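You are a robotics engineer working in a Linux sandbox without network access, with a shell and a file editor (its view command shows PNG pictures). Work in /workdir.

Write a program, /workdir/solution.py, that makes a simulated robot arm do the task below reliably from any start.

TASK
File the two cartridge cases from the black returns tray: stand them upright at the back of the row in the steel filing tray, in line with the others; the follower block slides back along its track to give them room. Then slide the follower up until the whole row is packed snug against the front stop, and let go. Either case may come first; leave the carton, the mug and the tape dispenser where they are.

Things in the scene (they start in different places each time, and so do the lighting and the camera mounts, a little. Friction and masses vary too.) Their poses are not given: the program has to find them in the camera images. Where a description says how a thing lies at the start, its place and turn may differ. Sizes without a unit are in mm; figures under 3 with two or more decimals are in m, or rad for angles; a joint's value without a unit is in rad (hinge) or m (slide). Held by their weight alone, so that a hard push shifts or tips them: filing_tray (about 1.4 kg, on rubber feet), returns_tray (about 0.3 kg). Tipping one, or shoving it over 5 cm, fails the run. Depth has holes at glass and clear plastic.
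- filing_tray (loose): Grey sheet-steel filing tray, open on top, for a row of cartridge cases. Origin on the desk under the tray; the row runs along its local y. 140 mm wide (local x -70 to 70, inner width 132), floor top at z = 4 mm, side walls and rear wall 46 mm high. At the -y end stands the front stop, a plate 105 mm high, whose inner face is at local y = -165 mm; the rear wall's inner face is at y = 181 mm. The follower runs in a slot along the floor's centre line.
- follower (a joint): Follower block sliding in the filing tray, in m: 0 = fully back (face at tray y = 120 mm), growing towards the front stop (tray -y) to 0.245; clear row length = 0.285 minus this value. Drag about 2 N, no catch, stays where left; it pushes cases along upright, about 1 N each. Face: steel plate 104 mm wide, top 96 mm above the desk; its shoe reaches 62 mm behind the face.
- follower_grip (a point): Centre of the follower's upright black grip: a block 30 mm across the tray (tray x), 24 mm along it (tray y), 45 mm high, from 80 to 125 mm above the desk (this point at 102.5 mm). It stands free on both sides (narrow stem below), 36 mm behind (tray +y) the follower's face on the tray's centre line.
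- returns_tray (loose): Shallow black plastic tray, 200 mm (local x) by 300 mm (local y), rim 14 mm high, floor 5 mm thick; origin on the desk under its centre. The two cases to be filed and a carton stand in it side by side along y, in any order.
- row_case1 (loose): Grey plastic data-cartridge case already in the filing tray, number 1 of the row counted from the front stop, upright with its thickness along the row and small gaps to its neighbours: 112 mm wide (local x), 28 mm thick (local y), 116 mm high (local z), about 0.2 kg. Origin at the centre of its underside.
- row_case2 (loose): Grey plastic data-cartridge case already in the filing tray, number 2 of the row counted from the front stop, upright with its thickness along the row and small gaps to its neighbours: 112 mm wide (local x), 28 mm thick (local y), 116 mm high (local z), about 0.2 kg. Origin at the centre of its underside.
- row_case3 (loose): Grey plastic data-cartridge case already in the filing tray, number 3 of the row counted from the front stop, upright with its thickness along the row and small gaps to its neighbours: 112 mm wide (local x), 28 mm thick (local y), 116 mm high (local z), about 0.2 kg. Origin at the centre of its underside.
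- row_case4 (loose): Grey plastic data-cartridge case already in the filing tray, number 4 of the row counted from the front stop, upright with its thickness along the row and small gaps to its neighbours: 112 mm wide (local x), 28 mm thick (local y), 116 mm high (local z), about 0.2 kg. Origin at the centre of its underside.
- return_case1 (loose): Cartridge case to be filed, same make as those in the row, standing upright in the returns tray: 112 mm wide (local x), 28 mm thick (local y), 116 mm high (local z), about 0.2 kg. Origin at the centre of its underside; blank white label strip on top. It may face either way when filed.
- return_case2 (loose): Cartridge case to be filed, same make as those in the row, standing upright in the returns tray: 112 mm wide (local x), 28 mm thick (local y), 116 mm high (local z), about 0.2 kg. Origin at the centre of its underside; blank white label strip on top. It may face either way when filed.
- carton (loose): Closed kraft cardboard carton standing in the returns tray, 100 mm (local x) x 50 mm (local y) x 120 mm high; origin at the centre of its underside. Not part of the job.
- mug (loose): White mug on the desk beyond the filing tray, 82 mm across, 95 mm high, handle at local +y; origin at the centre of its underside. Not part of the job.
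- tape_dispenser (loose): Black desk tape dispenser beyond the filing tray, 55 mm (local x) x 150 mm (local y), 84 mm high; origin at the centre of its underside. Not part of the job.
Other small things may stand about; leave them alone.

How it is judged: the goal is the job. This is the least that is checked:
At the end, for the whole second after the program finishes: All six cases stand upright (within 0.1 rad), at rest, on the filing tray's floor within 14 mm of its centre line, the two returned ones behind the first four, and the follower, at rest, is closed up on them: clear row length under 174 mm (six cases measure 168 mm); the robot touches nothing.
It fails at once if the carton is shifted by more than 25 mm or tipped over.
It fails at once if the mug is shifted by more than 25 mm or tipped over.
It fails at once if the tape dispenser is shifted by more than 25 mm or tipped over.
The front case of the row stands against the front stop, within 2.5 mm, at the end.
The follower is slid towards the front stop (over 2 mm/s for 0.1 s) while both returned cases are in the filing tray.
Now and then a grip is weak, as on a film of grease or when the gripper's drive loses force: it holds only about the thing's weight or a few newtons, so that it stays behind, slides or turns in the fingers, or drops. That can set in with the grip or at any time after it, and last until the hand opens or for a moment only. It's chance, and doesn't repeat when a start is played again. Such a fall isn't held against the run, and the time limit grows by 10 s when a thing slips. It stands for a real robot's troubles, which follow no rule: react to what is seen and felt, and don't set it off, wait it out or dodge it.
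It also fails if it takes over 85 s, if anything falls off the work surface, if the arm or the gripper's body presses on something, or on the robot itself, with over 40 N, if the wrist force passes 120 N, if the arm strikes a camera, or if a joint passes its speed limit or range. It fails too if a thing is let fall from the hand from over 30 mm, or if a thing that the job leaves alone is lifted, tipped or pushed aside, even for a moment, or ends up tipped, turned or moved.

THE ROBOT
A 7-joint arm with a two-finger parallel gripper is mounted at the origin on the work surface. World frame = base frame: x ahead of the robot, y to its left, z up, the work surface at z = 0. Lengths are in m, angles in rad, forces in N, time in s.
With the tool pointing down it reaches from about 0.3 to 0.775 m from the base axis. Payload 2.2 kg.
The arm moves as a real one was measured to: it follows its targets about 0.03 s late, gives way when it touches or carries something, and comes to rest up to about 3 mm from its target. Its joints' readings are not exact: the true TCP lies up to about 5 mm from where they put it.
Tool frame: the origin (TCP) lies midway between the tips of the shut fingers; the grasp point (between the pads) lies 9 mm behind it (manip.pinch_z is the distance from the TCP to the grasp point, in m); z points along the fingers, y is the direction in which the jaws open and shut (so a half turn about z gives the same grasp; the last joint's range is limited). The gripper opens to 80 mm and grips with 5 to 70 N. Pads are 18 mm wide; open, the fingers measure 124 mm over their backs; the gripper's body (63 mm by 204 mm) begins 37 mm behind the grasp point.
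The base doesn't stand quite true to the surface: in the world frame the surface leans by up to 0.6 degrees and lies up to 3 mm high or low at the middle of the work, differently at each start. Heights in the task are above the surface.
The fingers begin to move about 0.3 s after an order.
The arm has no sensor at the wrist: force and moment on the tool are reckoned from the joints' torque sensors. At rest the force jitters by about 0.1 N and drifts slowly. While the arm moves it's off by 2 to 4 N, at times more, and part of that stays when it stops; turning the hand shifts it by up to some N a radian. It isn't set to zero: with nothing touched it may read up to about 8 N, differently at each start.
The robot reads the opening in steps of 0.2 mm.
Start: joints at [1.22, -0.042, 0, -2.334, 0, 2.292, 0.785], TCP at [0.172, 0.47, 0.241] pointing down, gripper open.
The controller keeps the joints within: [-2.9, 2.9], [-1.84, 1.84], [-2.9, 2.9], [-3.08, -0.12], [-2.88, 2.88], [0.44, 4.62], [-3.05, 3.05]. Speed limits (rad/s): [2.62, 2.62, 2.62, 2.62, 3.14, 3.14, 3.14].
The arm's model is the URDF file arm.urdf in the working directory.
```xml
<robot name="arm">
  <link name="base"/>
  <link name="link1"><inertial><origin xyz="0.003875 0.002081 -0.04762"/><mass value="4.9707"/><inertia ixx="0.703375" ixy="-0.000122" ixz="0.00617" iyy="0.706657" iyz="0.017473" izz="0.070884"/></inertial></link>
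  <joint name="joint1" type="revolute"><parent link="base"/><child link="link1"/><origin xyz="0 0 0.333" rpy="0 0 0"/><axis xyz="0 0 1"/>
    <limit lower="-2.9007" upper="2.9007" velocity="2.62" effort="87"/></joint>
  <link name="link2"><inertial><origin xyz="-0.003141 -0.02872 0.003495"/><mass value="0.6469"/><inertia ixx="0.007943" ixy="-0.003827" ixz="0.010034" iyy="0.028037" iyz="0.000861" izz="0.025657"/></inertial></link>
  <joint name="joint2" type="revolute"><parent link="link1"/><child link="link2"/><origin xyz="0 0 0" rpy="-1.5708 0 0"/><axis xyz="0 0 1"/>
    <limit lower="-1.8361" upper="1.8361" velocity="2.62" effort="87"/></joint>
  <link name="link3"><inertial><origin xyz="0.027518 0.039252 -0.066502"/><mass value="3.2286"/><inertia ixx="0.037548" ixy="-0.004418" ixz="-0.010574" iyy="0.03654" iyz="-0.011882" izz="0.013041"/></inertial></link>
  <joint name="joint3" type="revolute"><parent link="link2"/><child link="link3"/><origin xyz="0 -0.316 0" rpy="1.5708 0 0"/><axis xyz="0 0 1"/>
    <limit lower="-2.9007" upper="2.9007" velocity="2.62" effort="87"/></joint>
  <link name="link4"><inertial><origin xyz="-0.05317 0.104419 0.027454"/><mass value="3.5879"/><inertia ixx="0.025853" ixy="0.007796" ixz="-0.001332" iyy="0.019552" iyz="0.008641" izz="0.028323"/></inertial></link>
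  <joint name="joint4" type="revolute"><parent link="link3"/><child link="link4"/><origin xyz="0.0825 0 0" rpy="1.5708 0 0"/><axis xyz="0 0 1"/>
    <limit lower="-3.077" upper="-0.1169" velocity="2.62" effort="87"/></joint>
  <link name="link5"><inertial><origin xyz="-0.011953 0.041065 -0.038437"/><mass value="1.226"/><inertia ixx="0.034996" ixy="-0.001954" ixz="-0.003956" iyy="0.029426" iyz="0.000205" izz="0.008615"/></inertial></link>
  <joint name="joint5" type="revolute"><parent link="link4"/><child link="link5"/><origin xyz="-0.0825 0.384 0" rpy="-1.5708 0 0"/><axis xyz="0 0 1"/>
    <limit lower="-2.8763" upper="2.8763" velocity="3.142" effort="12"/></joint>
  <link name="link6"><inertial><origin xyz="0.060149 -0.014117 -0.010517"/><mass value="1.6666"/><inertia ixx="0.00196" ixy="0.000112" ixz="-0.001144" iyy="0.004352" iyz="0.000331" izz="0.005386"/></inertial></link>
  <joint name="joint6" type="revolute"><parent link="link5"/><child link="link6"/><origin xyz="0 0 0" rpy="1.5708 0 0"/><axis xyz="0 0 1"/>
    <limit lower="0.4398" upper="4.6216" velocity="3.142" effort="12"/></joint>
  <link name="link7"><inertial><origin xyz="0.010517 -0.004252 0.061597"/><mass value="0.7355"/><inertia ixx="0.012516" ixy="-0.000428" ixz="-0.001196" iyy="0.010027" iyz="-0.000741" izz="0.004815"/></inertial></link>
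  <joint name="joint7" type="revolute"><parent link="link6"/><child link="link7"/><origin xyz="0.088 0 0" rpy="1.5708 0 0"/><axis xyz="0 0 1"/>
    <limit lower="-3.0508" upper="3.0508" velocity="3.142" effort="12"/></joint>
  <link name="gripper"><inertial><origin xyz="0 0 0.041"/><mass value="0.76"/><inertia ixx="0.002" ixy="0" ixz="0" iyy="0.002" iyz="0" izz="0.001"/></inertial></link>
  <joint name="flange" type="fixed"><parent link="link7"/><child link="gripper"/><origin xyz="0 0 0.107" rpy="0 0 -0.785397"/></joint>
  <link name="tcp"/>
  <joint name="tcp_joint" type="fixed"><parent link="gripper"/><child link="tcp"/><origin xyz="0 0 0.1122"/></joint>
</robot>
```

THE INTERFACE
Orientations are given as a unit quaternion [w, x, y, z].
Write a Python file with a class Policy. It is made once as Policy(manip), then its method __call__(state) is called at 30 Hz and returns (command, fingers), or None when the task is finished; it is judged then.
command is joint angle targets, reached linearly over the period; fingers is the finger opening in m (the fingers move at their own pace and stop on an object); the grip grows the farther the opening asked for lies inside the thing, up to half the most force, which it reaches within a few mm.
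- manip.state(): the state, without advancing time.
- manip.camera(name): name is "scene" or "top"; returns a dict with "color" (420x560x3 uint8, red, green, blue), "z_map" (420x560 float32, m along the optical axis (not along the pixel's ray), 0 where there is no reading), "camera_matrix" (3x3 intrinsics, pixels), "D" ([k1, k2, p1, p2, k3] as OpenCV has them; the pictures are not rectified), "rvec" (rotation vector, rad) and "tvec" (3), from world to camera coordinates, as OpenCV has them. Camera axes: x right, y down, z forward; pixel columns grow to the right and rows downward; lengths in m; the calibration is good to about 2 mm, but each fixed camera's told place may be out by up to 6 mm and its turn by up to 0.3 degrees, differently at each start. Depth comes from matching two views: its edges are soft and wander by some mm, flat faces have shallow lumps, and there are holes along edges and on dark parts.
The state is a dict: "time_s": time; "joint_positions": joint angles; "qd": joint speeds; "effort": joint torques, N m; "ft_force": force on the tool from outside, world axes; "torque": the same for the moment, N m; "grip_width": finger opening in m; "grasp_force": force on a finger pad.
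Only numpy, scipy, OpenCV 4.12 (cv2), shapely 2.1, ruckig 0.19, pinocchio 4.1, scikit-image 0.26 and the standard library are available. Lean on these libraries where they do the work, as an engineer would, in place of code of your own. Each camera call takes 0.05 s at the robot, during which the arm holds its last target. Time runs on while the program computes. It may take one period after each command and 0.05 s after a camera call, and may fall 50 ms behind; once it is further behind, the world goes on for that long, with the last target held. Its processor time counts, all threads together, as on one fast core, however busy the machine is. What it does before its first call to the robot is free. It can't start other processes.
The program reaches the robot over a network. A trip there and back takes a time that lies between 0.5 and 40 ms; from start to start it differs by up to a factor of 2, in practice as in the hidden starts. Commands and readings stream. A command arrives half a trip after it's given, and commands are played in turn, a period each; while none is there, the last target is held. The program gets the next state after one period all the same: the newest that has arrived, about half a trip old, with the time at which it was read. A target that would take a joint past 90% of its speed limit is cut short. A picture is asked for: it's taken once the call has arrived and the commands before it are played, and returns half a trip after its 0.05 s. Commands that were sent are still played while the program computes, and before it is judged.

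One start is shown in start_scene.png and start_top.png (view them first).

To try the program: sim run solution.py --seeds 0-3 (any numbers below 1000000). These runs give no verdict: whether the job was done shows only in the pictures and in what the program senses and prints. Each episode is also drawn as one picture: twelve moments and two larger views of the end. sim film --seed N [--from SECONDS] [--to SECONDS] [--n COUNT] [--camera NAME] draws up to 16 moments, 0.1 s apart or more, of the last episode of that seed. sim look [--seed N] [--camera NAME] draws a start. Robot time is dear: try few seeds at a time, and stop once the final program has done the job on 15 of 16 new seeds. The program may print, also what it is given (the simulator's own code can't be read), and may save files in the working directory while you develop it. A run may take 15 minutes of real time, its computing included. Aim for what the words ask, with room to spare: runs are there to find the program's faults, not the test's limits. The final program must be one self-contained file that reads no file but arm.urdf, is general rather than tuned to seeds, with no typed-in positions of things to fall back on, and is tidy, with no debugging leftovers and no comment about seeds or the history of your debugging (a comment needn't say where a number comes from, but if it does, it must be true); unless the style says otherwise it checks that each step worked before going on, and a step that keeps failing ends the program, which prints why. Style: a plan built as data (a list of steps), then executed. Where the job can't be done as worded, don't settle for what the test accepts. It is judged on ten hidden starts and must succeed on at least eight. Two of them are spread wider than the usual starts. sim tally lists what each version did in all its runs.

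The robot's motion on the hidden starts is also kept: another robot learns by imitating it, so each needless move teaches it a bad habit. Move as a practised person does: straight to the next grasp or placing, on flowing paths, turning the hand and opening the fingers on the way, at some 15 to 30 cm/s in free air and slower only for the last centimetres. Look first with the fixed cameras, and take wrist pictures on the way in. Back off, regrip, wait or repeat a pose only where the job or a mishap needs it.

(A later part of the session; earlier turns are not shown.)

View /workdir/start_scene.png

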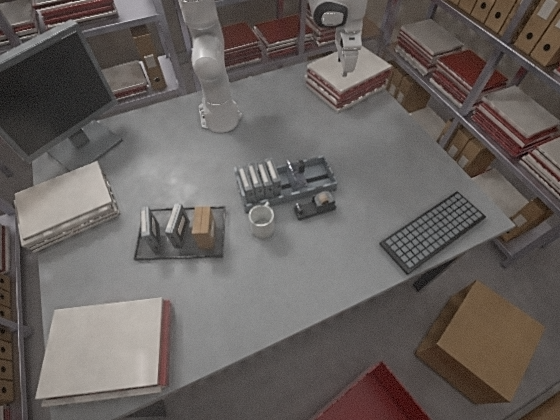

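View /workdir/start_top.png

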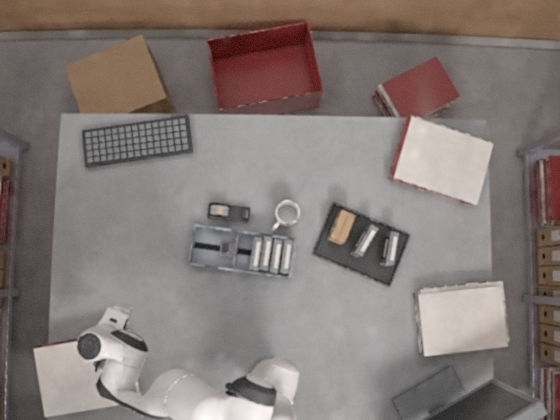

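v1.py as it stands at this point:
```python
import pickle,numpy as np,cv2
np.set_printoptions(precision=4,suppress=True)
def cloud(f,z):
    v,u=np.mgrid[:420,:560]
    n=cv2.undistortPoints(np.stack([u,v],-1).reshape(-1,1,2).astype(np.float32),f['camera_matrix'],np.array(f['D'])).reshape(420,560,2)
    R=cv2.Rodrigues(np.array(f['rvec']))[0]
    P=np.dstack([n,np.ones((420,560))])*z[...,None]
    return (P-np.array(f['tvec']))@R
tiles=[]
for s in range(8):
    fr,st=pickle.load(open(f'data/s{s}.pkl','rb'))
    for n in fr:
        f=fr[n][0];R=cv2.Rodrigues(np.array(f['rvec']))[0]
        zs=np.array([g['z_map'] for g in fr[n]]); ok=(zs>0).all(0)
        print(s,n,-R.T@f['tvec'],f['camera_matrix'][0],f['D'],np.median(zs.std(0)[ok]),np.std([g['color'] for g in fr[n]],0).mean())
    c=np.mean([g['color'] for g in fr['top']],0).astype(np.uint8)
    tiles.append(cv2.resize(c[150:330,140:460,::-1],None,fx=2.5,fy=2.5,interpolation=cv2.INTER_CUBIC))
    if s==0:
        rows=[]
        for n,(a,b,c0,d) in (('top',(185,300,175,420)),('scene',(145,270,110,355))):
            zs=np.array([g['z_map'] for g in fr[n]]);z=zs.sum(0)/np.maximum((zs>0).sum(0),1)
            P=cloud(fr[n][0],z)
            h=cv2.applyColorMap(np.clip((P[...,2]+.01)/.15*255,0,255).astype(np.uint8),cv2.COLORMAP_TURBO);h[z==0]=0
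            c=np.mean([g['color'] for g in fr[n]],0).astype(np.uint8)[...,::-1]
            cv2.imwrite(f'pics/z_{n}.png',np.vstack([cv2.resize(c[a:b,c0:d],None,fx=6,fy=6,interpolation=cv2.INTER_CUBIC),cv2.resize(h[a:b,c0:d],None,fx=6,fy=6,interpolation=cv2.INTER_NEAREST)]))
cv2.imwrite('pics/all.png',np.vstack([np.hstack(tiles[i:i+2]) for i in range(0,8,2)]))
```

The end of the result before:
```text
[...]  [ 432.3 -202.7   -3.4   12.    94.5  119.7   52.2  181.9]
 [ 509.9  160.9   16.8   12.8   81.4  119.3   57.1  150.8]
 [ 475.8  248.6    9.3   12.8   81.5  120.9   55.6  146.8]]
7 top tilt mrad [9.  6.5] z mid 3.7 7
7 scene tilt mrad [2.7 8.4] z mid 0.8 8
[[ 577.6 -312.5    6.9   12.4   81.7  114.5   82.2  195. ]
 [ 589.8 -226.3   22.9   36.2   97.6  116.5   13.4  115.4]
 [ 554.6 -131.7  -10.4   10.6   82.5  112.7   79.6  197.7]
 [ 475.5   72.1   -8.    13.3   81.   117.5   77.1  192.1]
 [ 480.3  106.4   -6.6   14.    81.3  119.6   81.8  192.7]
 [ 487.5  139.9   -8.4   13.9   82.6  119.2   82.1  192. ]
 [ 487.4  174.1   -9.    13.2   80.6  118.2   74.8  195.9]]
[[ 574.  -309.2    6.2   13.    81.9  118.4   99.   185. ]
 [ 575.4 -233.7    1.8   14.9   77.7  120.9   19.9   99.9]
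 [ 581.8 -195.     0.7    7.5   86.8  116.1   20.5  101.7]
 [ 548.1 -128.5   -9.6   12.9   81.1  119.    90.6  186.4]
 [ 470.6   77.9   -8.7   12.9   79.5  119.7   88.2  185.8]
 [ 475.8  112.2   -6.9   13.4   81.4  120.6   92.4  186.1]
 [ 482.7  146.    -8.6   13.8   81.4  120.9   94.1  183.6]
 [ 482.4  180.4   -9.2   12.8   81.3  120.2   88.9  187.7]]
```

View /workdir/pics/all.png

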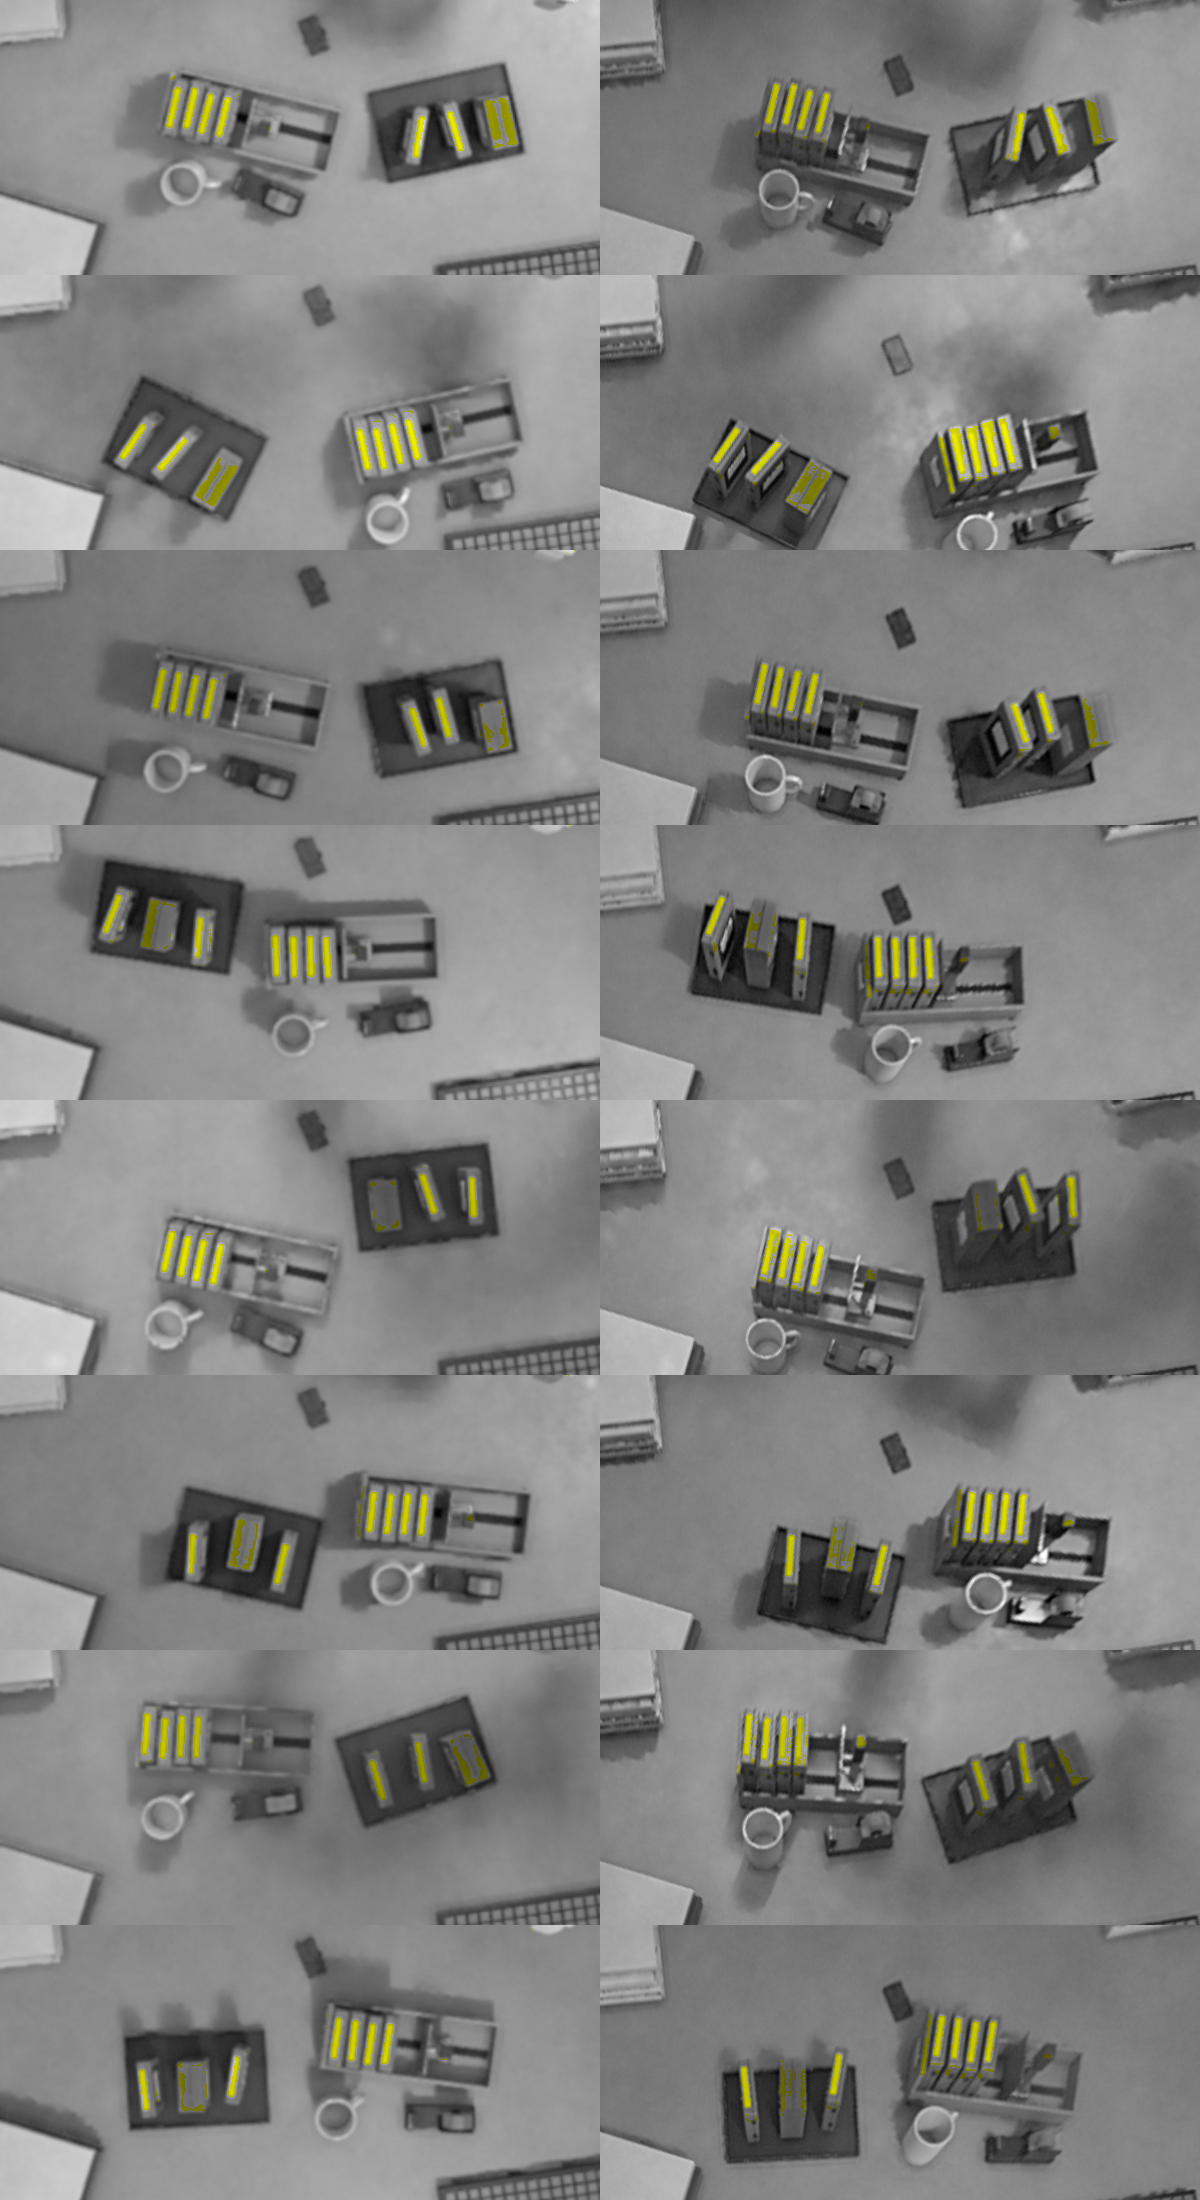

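```bash
cd /workdir; cat > p1.py <<'E'
"""File two cartridge cases at the back of the row and close the follower up on them.

The cameras give the layout, the layout gives a plan (a list of Steps), and the steps are
executed in turn. Each step checks its own result and is tried again if it went wrong.
Lengths are in m, angles in rad, forces in N. Heights are above the desk.
"""
from collections import deque
from dataclasses import dataclass
from itertools import product
from typing import Callable

import cv2
import numpy as np
import pinocchio as pin
from scipy import ndimage, optimize, special
from scipy.sparse.csgraph import connected_components
from scipy.spatial.distance import cdist

DT = 1 / 30
UP = np.array([0.0, 0.0, 1.0])

# The things. Places along the filing tray are in its own frame.
CASE_WIDTH, CASE_THICK, CASE_HEIGHT = 0.112, 0.028, 0.116
CASE_TOP = 0.1205
LABEL_LENGTH, LABEL_WIDTH = 0.081, 0.013
ROW_CASES, ALL_CASES = 4, 6
FRONT_STOP_Y, REAR_WALL_Y, SIDE_WALL_X, WALL_TOP = -0.165, 0.183, 0.068, 0.046
FACE_BACK_Y = 0.120
GRIP_BEHIND_FACE, GRIP_THICK, GRIP_TOP = 0.036, 0.024, 0.125
GRIP_BACK_Y = FACE_BACK_Y + GRIP_BEHIND_FACE
GRIP_PACKED_Y = FRONT_STOP_Y + ALL_CASES * CASE_THICK + GRIP_BEHIND_FACE
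TALLEST = 0.125

# Plan views of the desk: rows run along world x, columns along world y.
CELL = 0.002
MAP_CORNER = np.array([0.15, -0.65])
MAP_SHAPE = (350, 650)
SCENE_TRUST = 0.65  # the nearer camera suffers less from an error in its turn


class StepFailed(Exception):
    """A step did not work; the message says why."""


@dataclass(eq=False)
class Pose:
    """Place and turn of a thing on the desk."""
    xy: np.ndarray
    yaw: float

    @property
    def axes(self):
        c, s = np.cos(self.yaw), np.sin(self.yaw)
        return np.array([[c, s], [-s, c]])

    def world(self, local):
        return self.xy + np.asarray(local) @ self.axes

    def local(self, world):
        return (np.asarray(world) - self.xy) @ self.axes.T


def half_turn_near(yaw, reference):
    """The angle nearest to the reference that equals yaw up to half turns."""
    return reference + (yaw - reference + np.pi / 2) % np.pi - np.pi / 2


# ------------------------------------------------------------------------------ seeing

def cell_places(mask, window):
    """World places of the set cells of a mask cut from a plan view."""
    return MAP_CORNER + CELL * (np.argwhere(mask) + [s.start for s in window])


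def sample(view, places):
    """Values of a plan view at world places."""
    cells = np.moveaxis((places - MAP_CORNER) / CELL, -1, 0)
    return ndimage.map_coordinates(view, cells, order=1)


class Camera:
    """A fixed camera and its latest picture, as colours and heights above the desk."""

    def __init__(self, manip, name):
        self.manip, self.name = manip, name
        shot = manip.camera(name)
        self.matrix, self.distortion = np.array(shot["camera_matrix"]), np.array(shot["D"])
        self.rotation = cv2.Rodrigues(np.array(shot["rvec"], float))[0]
        self.centre = -self.rotation.T @ np.ravel(shot["tvec"])
        shape = shot["z_map"].shape
        pixels = np.dstack(np.indices(shape, np.float32)[::-1]).reshape(-1, 1, 2)
        flat = cv2.undistortPoints(pixels, self.matrix, self.distortion).reshape(*shape, 2)
        self.rays = cv2.transform(flat, self.rotation.T)
        self.to_world = np.eye(3)  # corrects this camera's idea of places on the desk
        self.desk = None           # z = desk . (x, y, 1)
        self.develop([shot, manip.camera(name)])

    def look(self):
        self.develop([self.manip.camera(self.name)])

    def develop(self, shots):
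        readings = sum((s["z_map"] > 0).astype(np.float32) for s in shots)
        depth = sum(s["z_map"] for s in shots) / np.maximum(readings, 1)
        self.colour = sum(s["color"].astype(np.float32) for s in shots) / len(shots)
        self.cloud = self.rays * depth[..., None] + self.centre.astype(np.float32)
        if self.desk is None:
            self.desk = self.fit_desk()
        a, b, c = self.desk
        self.height = cv2.transform(self.cloud, np.array([[-a, -b, 1, -c]])) * (readings > 0)

    def fit_desk(self):
        points = self.cloud[::3, ::3].reshape(-1, 3)
        cells = (points[:, :2] - MAP_CORNER) / CELL
        points = points[((cells > 0) & (cells < MAP_SHAPE)).all(1)]
        terms, plane = np.c_[points[:, :2], np.ones(len(points))], np.zeros(3)
        for band in (0.03, 0.012, 0.008, 0.007, 0.007):
            near = abs(terms @ plane - points[:, 2]) < band
            plane = np.linalg.lstsq(terms[near], points[near, 2], rcond=None)[0]
        return plane

    def plan_view(self, image, height):
        """The image as seen from straight above, true to scale at the given height."""
        cell_to_world = np.array([[0, CELL, MAP_CORNER[0]], [CELL, 0, MAP_CORNER[1]], [0, 0, 1]])
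        to_ray = np.array([[1, 0, 0], [0, 1, 0], self.desk])
        to_ray[:, 2] += height * UP - self.centre
        warp = self.rotation @ to_ray @ np.linalg.inv(self.to_world) @ cell_to_world
        maps = cv2.initUndistortRectifyMap(self.matrix, self.distortion, np.linalg.inv(warp),
                                           np.eye(3), MAP_SHAPE[::-1], cv2.CV_32FC1)
        return cv2.remap(image, *maps, cv2.INTER_LINEAR)

    def places_between(self, low, high):
        """World places of all that is seen between two heights."""
        places = self.cloud[(self.height > low) & (self.height < high), :2]
        return places @ self.to_world[:2, :2].T + self.to_world[:2, 2]

    def find_cases(self):
        """Poses of the upright cases, found by the white label strips on their tops."""
        red, green, blue = cv2.split(self.plan_view(self.colour, CASE_TOP))
        white = np.minimum(np.minimum(red, green), blue)
        self.tops = self.plan_view(self.height, CASE_TOP)
        relief = cv2.morphologyEx(white, cv2.MORPH_TOPHAT, np.ones((11, 11)))
        relief *= (abs(self.tops - CASE_TOP) < 0.025) & (blue > 0.72 * red)
        strips = (relief > 8) & (relief > 0.55 * cv2.dilate(relief, np.ones((15, 15))))
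        blobs, _ = ndimage.label(strips)
        cases = []
        for number, window in enumerate(ndimage.find_objects(blobs), 1):
            places = cell_places(blobs[window] == number, window)
            if len(places) < 100:
                continue
            spread, axes = np.linalg.eigh(np.cov(places.T))
            width, length = np.sqrt(12 * spread)
            if 0.068 < length < 0.120 and width < CASE_THICK:
                guess = Pose(places.mean(0), np.arctan2(axes[1, 1], axes[0, 1]))
                cases.append(fit_label(white, guess))
        return [case for case in cases if case]

    def align(self, seen, true):
        """Take on the shift and turn that bring the seen places onto the true ones."""
        a, b = seen - seen.mean(0), true - true.mean(0)
        damping = 0.01  # places that lie close together say little about the turn
        turn = np.sum(a[:, 0] * b[:, 1] - a[:, 1] * b[:, 0]) / (np.sum(a * a) + damping)
        rotation = Pose(np.zeros(2), turn).axes.T
        self.to_world[:2] = np.c_[rotation, true.mean(0) - rotation @ seen.mean(0)]
        return Pose(self.to_world[:2, 2], turn)


def fit_label(white, pose):
    """Refine a pose by fitting a blurred bright strip; None if there is no such strip."""
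    patch = np.mgrid[-0.050:0.0501:CELL, -0.012:0.0121:CELL].reshape(2, -1).T
    half_size = np.array([LABEL_LENGTH, LABEL_WIDTH]) / 2

    def misfit(p, values):
        inside = half_size - abs(Pose(p[:2], p[2]).local(patch))
        return p[3] + p[4] * special.expit(inside / 0.0014).prod(1) - values

    for _ in range(2):
        values = sample(white, pose.world(patch)).astype(float)
        p = optimize.leastsq(misfit, [0, 0, 0, values.min(), np.ptp(values)], (values,),
                             ftol=1e-3, full_output=True)[0]
        pose = Pose(pose.world(p[:2]), half_turn_near(pose.yaw + p[2], 0))
    return pose if p[4] > max(15, 4 * misfit(p, values).std()) else None


def fit_tray(walls, row):
    """Pose of the filing tray, from a plan view of thin walls and the cases standing in it."""
    side = np.linspace(-0.01, REAR_WALL_Y - 0.01, 30)
    outline = np.array([(x, y) for x in (-SIDE_WALL_X, SIDE_WALL_X) for y in side]
                       + [(x, REAR_WALL_Y) for x in np.linspace(-0.055, 0.055, 24)])
    steps = np.linspace(-1, 1, 9)
    shifts = np.array(list(product(steps, steps)))
    yaw = np.mean([half_turn_near(case.yaw, row[0].yaw) for case in row])
    middle = np.mean([case.xy for case in row], 0)
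    fits = []
    for turn in (yaw, yaw + np.pi):
        pose = Pose(middle, turn)
        front = min(pose.local(case.xy)[1] for case in row) - CASE_THICK / 2
        pose = Pose(pose.world([0, front - FRONT_STOP_Y - 0.005]), turn)
        for reach in (0.018, 0.006, 0.002):
            trials = []
            for step in steps:
                turned = Pose(pose.xy, pose.yaw + 6 * reach * step)
                scores = sample(walls, turned.world(outline + reach * shifts[:, None])).mean(1)
                place = turned.world(reach * shifts[scores.argmax()])
                trials.append((scores.max(), Pose(place, turned.yaw)))
            score, pose = max(trials, key=lambda trial: trial[0])
        fits.append((score, pose))
    score, pose = max(fits, key=lambda fit: fit[0])
    if score < WALL_TOP / 5:
        raise StepFailed("the filing tray's walls are not to be seen around the row")
    return pose


class Layout:
    """What is known of the desk: the filing tray, its follower and the upright cases."""

    def __init__(self, manip):
        self.top, self.scene = Camera(manip, "top"), Camera(manip, "scene")
        self.cases = self.align_cameras()
        if len(self.cases) != ALL_CASES:
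            raise StepFailed(f"{len(self.cases)} cases are to be seen, not {ALL_CASES}")
        heights = self.top.plan_view(self.top.height, 0.75 * WALL_TOP)
        walls = cv2.morphologyEx(heights.clip(0, WALL_TOP), cv2.MORPH_TOPHAT, np.ones((11, 11)))
        self.tray = fit_tray(cv2.GaussianBlur(walls, (0, 0), 1), self.find_row())
        self.grip_y = self.find_grip()

    def align_cameras(self):
        """Bring both cameras to their weighted mean, and return the cases that they see."""
        above, aslant = self.top.find_cases(), self.scene.find_cases()
        pairs = [(a.xy, b.xy) for a, b in product(above, aslant)
                 if np.linalg.norm(a.xy - b.xy) < 0.03]
        if not pairs:
            raise StepFailed("the two cameras see no case in common")
        a, b = np.swapaxes(pairs, 0, 1)
        agree = max(cdist(a - b, a - b) < 0.006, key=np.sum)
        a, b = a[agree], b[agree]
        found = []
        for camera, seen, cases in ((self.top, a, above), (self.scene, b, aslant)):
            change = camera.align(seen, a + SCENE_TRUST * (b - a))
            found += [Pose(change.world(case.xy), case.yaw + change.yaw) for case in cases]
        return self.distinct(found)

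    @staticmethod
    def distinct(cases):
        """The first sighting of each case."""
        kept = []
        for case in cases:
            if all(np.linalg.norm(case.xy - other.xy) > 0.7 * CASE_THICK for other in kept):
                kept.append(case)
        return kept

    def find_row(self):
        places = [case.xy for case in self.cases]
        _, group = connected_components(cdist(places, places) < 2 * CASE_THICK)
        row = [c for c, g in zip(self.cases, group) if g == np.bincount(group).argmax()]
        if len(row) != ROW_CASES:
            raise StepFailed(f"the row seems to hold {len(row)} cases, not {ROW_CASES}")
        return row

    def find_grip(self):
        """Place of the follower's grip along the tray."""
        for camera in (self.top, self.scene):
            x, y = self.tray.local(camera.places_between(0.108, 0.14)).T
            y = y[(abs(x) < 0.025) & (y > self.row_end() + 0.015) & (y < REAR_WALL_Y)]
            if len(y) >= 15:
                return y[abs(y - np.median(y)) < GRIP_THICK].mean()
        raise StepFailed("the follower's grip is not to be seen")

    def refresh(self):
        """Look again. A case that is hidden is remembered; one whose place is empty is not."""
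        found, remembered = [], self.cases
        strip = np.linspace([-LABEL_LENGTH / 2, 0], [LABEL_LENGTH / 2, 0], 15)
        for camera in (self.top, self.scene):
            camera.look()
            found += camera.find_cases()
            empty = ((camera.tops != 0) & (camera.tops < 0.08)).astype(np.float32)
            remembered = [c for c in remembered if sample(empty, c.world(strip)).mean() < 0.6]
        self.cases = self.distinct(found + remembered)

    def is_filed(self, case):
        x, y = self.tray.local(case.xy)
        return abs(x) < 0.02 and FRONT_STOP_Y < y < FACE_BACK_Y

    def row_end(self):
        """Place along the tray of the back of the last filed case."""
        return CASE_THICK / 2 + max(self.tray.local(case.xy)[1]
                                    for case in self.cases if self.is_filed(case))

    def room_beside(self, case):
        """Free width for a finger at the middle of the case's -y and +y faces."""
        places = [camera.places_between(0.095, 0.14) for camera in (self.top, self.scene)]
        x, y = case.local(np.vstack(places)).T
        room = []
        for side in (-1, 1):
            gaps = side * y[abs(x) < 0.016] - CASE_THICK / 2
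            nearest = np.sort(np.r_[gaps[gaps > 0.010], [0.1] * 3])
            room.append(nearest[2] - 0.001)
        return np.array(room)

    def desk_z(self, xy):
        """World z of the desk. The cameras tell its lean better than they tell its height."""
        plane = (self.top.desk + self.scene.desk) / 2
        middle = MAP_CORNER + CELL * np.array(MAP_SHAPE) / 2
        return plane[:2] @ (xy - middle) + np.clip(0.25 * plane @ [*middle, 1], -0.003, 0.003)

E
cat > t1.py <<'E'
import pickle,time,sys
from p1 import *
np.set_printoptions(precision=1,suppress=True,linewidth=150)
cv2.setNumThreads(1)
class M:
    def __init__(s,fr): s.fr=fr;s.i=0
    def camera(s,n): s.i+=1; return s.fr[n][s.i%len(s.fr[n])]
tiles=[]
for s in range(8):
    fr,st=pickle.load(open(f'data/s{s}.pkl','rb'))
    t=time.process_time();L=Layout(M(fr));t=time.process_time()-t
    T=L.tray
    print(s,'t %.2f'%t,T.xy*1e3,np.degrees(T.yaw).round(1),'grip %.1f end %.1f'%(L.grip_y*1e3,L.row_end()*1e3))
    print('   ',*[T.local(c.xy)*1e3 if L.is_filed(c) else ('room',L.room_beside(c)*1e3) for c in L.cases])
    for cam in (L.top,L.scene):
        g=cam.plan_view(cam.colour,.004).mean(2);xs=np.linspace(-.02,.02,41);o=[]
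        for y0 in (.09,.14):
            p=np.mean([sample(g,T.world(np.c_[xs,xs*0+y])) for y in np.linspace(y0,y0+.025,10)],0);w=np.clip((min(p[:5].mean(),p[-5:].mean())+p.min())/2-p,0,None);o.append(w@xs/w.sum())
        q=T.local(cam.places_between(.108,.14));q=q[(abs(q[:,0])<.03)&(abs(q[:,1]-L.grip_y)<.02)]
        print('    slot',np.array(o)*1e3,'grip',q.mean(0)*1e3,len(q),end='')
    a,b=L.top.find_cases(),L.scene.find_cases()
    print('\n   ',len(a),len(b),*[np.r_[(p.xy-q.xy)*1e3,np.degrees(p.yaw-q.yaw)] for p in a for q in b if np.linalg.norm(p.xy-q.xy)<.015])
    t=time.process_time();L.refresh();print('    refresh %.2f'%(time.process_time()-t),len(L.cases))
E
OMP_NUM_THREADS=1 OPENBLAS_NUM_THREADS=1 python3 t1.py
```

```text
0 t 0.13 [ 494.5 -111.4] -13.4 grip 36.8 end -32.2
    [  -1.2 -147.5] [  -8.2 -113.8] [ -4.  -81.2] [ -6.8 -46.2] ('room', array([44.1, 15.3])) ('room', array([99. , 48.3]))
    slot [-1.9 -1.1] grip [-0.9 36.8] 36    slot [-2.5 -2.4] grip [ 2.  39.7] 58
    6 4 [ 0.2 -0.   0.2] [-0.3  0.2 -0. ] [ 0.  -0.1 -0.3] [ 0.  -0.1 -0.1]
    refresh 0.04 6
1 t 0.13 [575.3 264.9] 12.6 grip 41.4 end -34.2
    [ -3.1 -48.2] ('room', array([99. , 47.6])) [ -2.4 -82.9] [   1.  -116.4] [  -5.1 -149. ] ('room', array([44.1, 64.8]))
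    slot [-2.6 -2.8] grip [-0.1 41.4] 46    slot [-3.  -3.2] grip [ 1.4 41.5] 52
    6 2 [ 0.1  0.1 -0.2] [-0.2 -0.1 -0. ]
    refresh 0.04 6
2 t 0.11 [ 551.7 -133.3] -11.6 grip 40.8 end -32.8
    [  -1.1 -149.5] [  -1.  -115.9] [ -1.1 -82.1] [ -2.  -46.8] ('room', array([18.5, 11.8])) ('room', array([99. , 26.3]))
    slot [-1.3 -1.2] grip [ 0.7 40.8] 31    slot [-2.4 -2.2] grip [ 1.5 43.6] 59
    6 6 [ 0.3  0.2 -0.1] [-0.1  0.1  0. ] [-0.3  0.3 -0.1] [ 0.1  0.2 -0.2] [-0.2 -0.3  0. ] [ 0.1 -0.5 -0.2]
    refresh 0.04 6
3 t 0.10 [510.8 105.9] 1.9 grip 16.3 end -35.1
    ('room', array([99. , 50.3])) ('room', array([44.5, 99. ])) [  -3.6 -151. ] [ -0.2 -81.9] [  -0.4 -115.7] [  2.6 -49.1]
    slot [-2.3 -2.6] grip [-3.3 16.3] 34    slot [-2.6 -3. ] grip [ 0.7 17.5] 51
    6 6 [-0.2 -1.  -0.4] [-0.3 -0.2  0.1] [0.2 0.1 0.3] [-0.1  0.4 -0.1] [0.4 0.3 0. ] [0.1 0.4 0.2]
    refresh 0.04 6
4 t 0.11 [ 586.1 -123.4] -13.6 grip 65.5 end -29.6
    ('room', array([37. , 58.4])) ('room', array([49.4, 99. ])) [   1.8 -144.5] [   3.3 -110.3] [  4.8 -78.8] [  2.8 -43.6]
    slot [-5.1 -6.4] grip [-1.6 65.5] 33    slot [-4.9 -6.1] grip [ 2.2 66.5] 54
    6 3 [-0.6  0.5 -0.5] [ 0.3  0.5 -0.5] [ 0.3 -1.  -0.4]
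    refresh 0.04 6
5 t 0.10 [539.4 291.9] -5.5 grip 40.8 end -35.0
    [  -1.8 -151.6] [ -4.9 -83.5] [  -1.2 -116.8] [ -6.3 -49. ] ('room', array([99. , 59.6])) ('room', array([39.4, 99. ]))
    slot [-2.3 -1.7] grip [-2.8 40.8] 38    slot [-3.8 -3.8] grip [ 2.4 37.9] 57
    6 6 [-0.  -0.  -0.3] [ 0.2 -0.5 -0. ] [ 0.4 -0.4 -0.4] [ 0.2 -0.5 -0.2] [-0.   0.9  0.2] [-0.8  0.5 -0.1]
    refresh 0.04 6
6 t 0.09 [ 430.7 -155.6] -3.6 grip 73.4 end -33.1
    [  -4.2 -149.6] [ -3.4 -79.2] [ -4.  -47.1] [   2.9 -113.2] ('room', array([51.4, 17.3])) ('room', array([99. , 11.4]))
    slot [-1.1 -1.8] grip [-0.3 73.4] 29    slot [-2.  -2.6] grip [ 4.3 73.9] 48
    6 4 [-0.3  1.5 -0. ] [ 0.7  1.4 -0. ] [-0.6 -1.6  0.1] [ 0.2 -1.3 -0.6]
    refresh 0.04 6
7 t 0.11 [496.7 227.5] -7.3 grip 64.4 end -36.7
    [  -4.2 -153.5] [  -4.1 -118.9] [ -1.2 -84.7] [ -5.7 -50.7] ('room', array([44., 99.])) ('room', array([99. , 52.8]))
    slot [-1.6 -1.3] grip [-4.  64.4] 47    slot [-1.8 -1.8] grip [ 4.  62.3] 53
    6 6 [ 0.2 -0.4  0.1] [ 0.3 -0.6  0.1] [ 0.1 -0.7  0. ] [ 0.  -0.7  0.1] [-0.4  0.8  0.2] [-0.3  1.6  0.1]
    refresh 0.05 6
```

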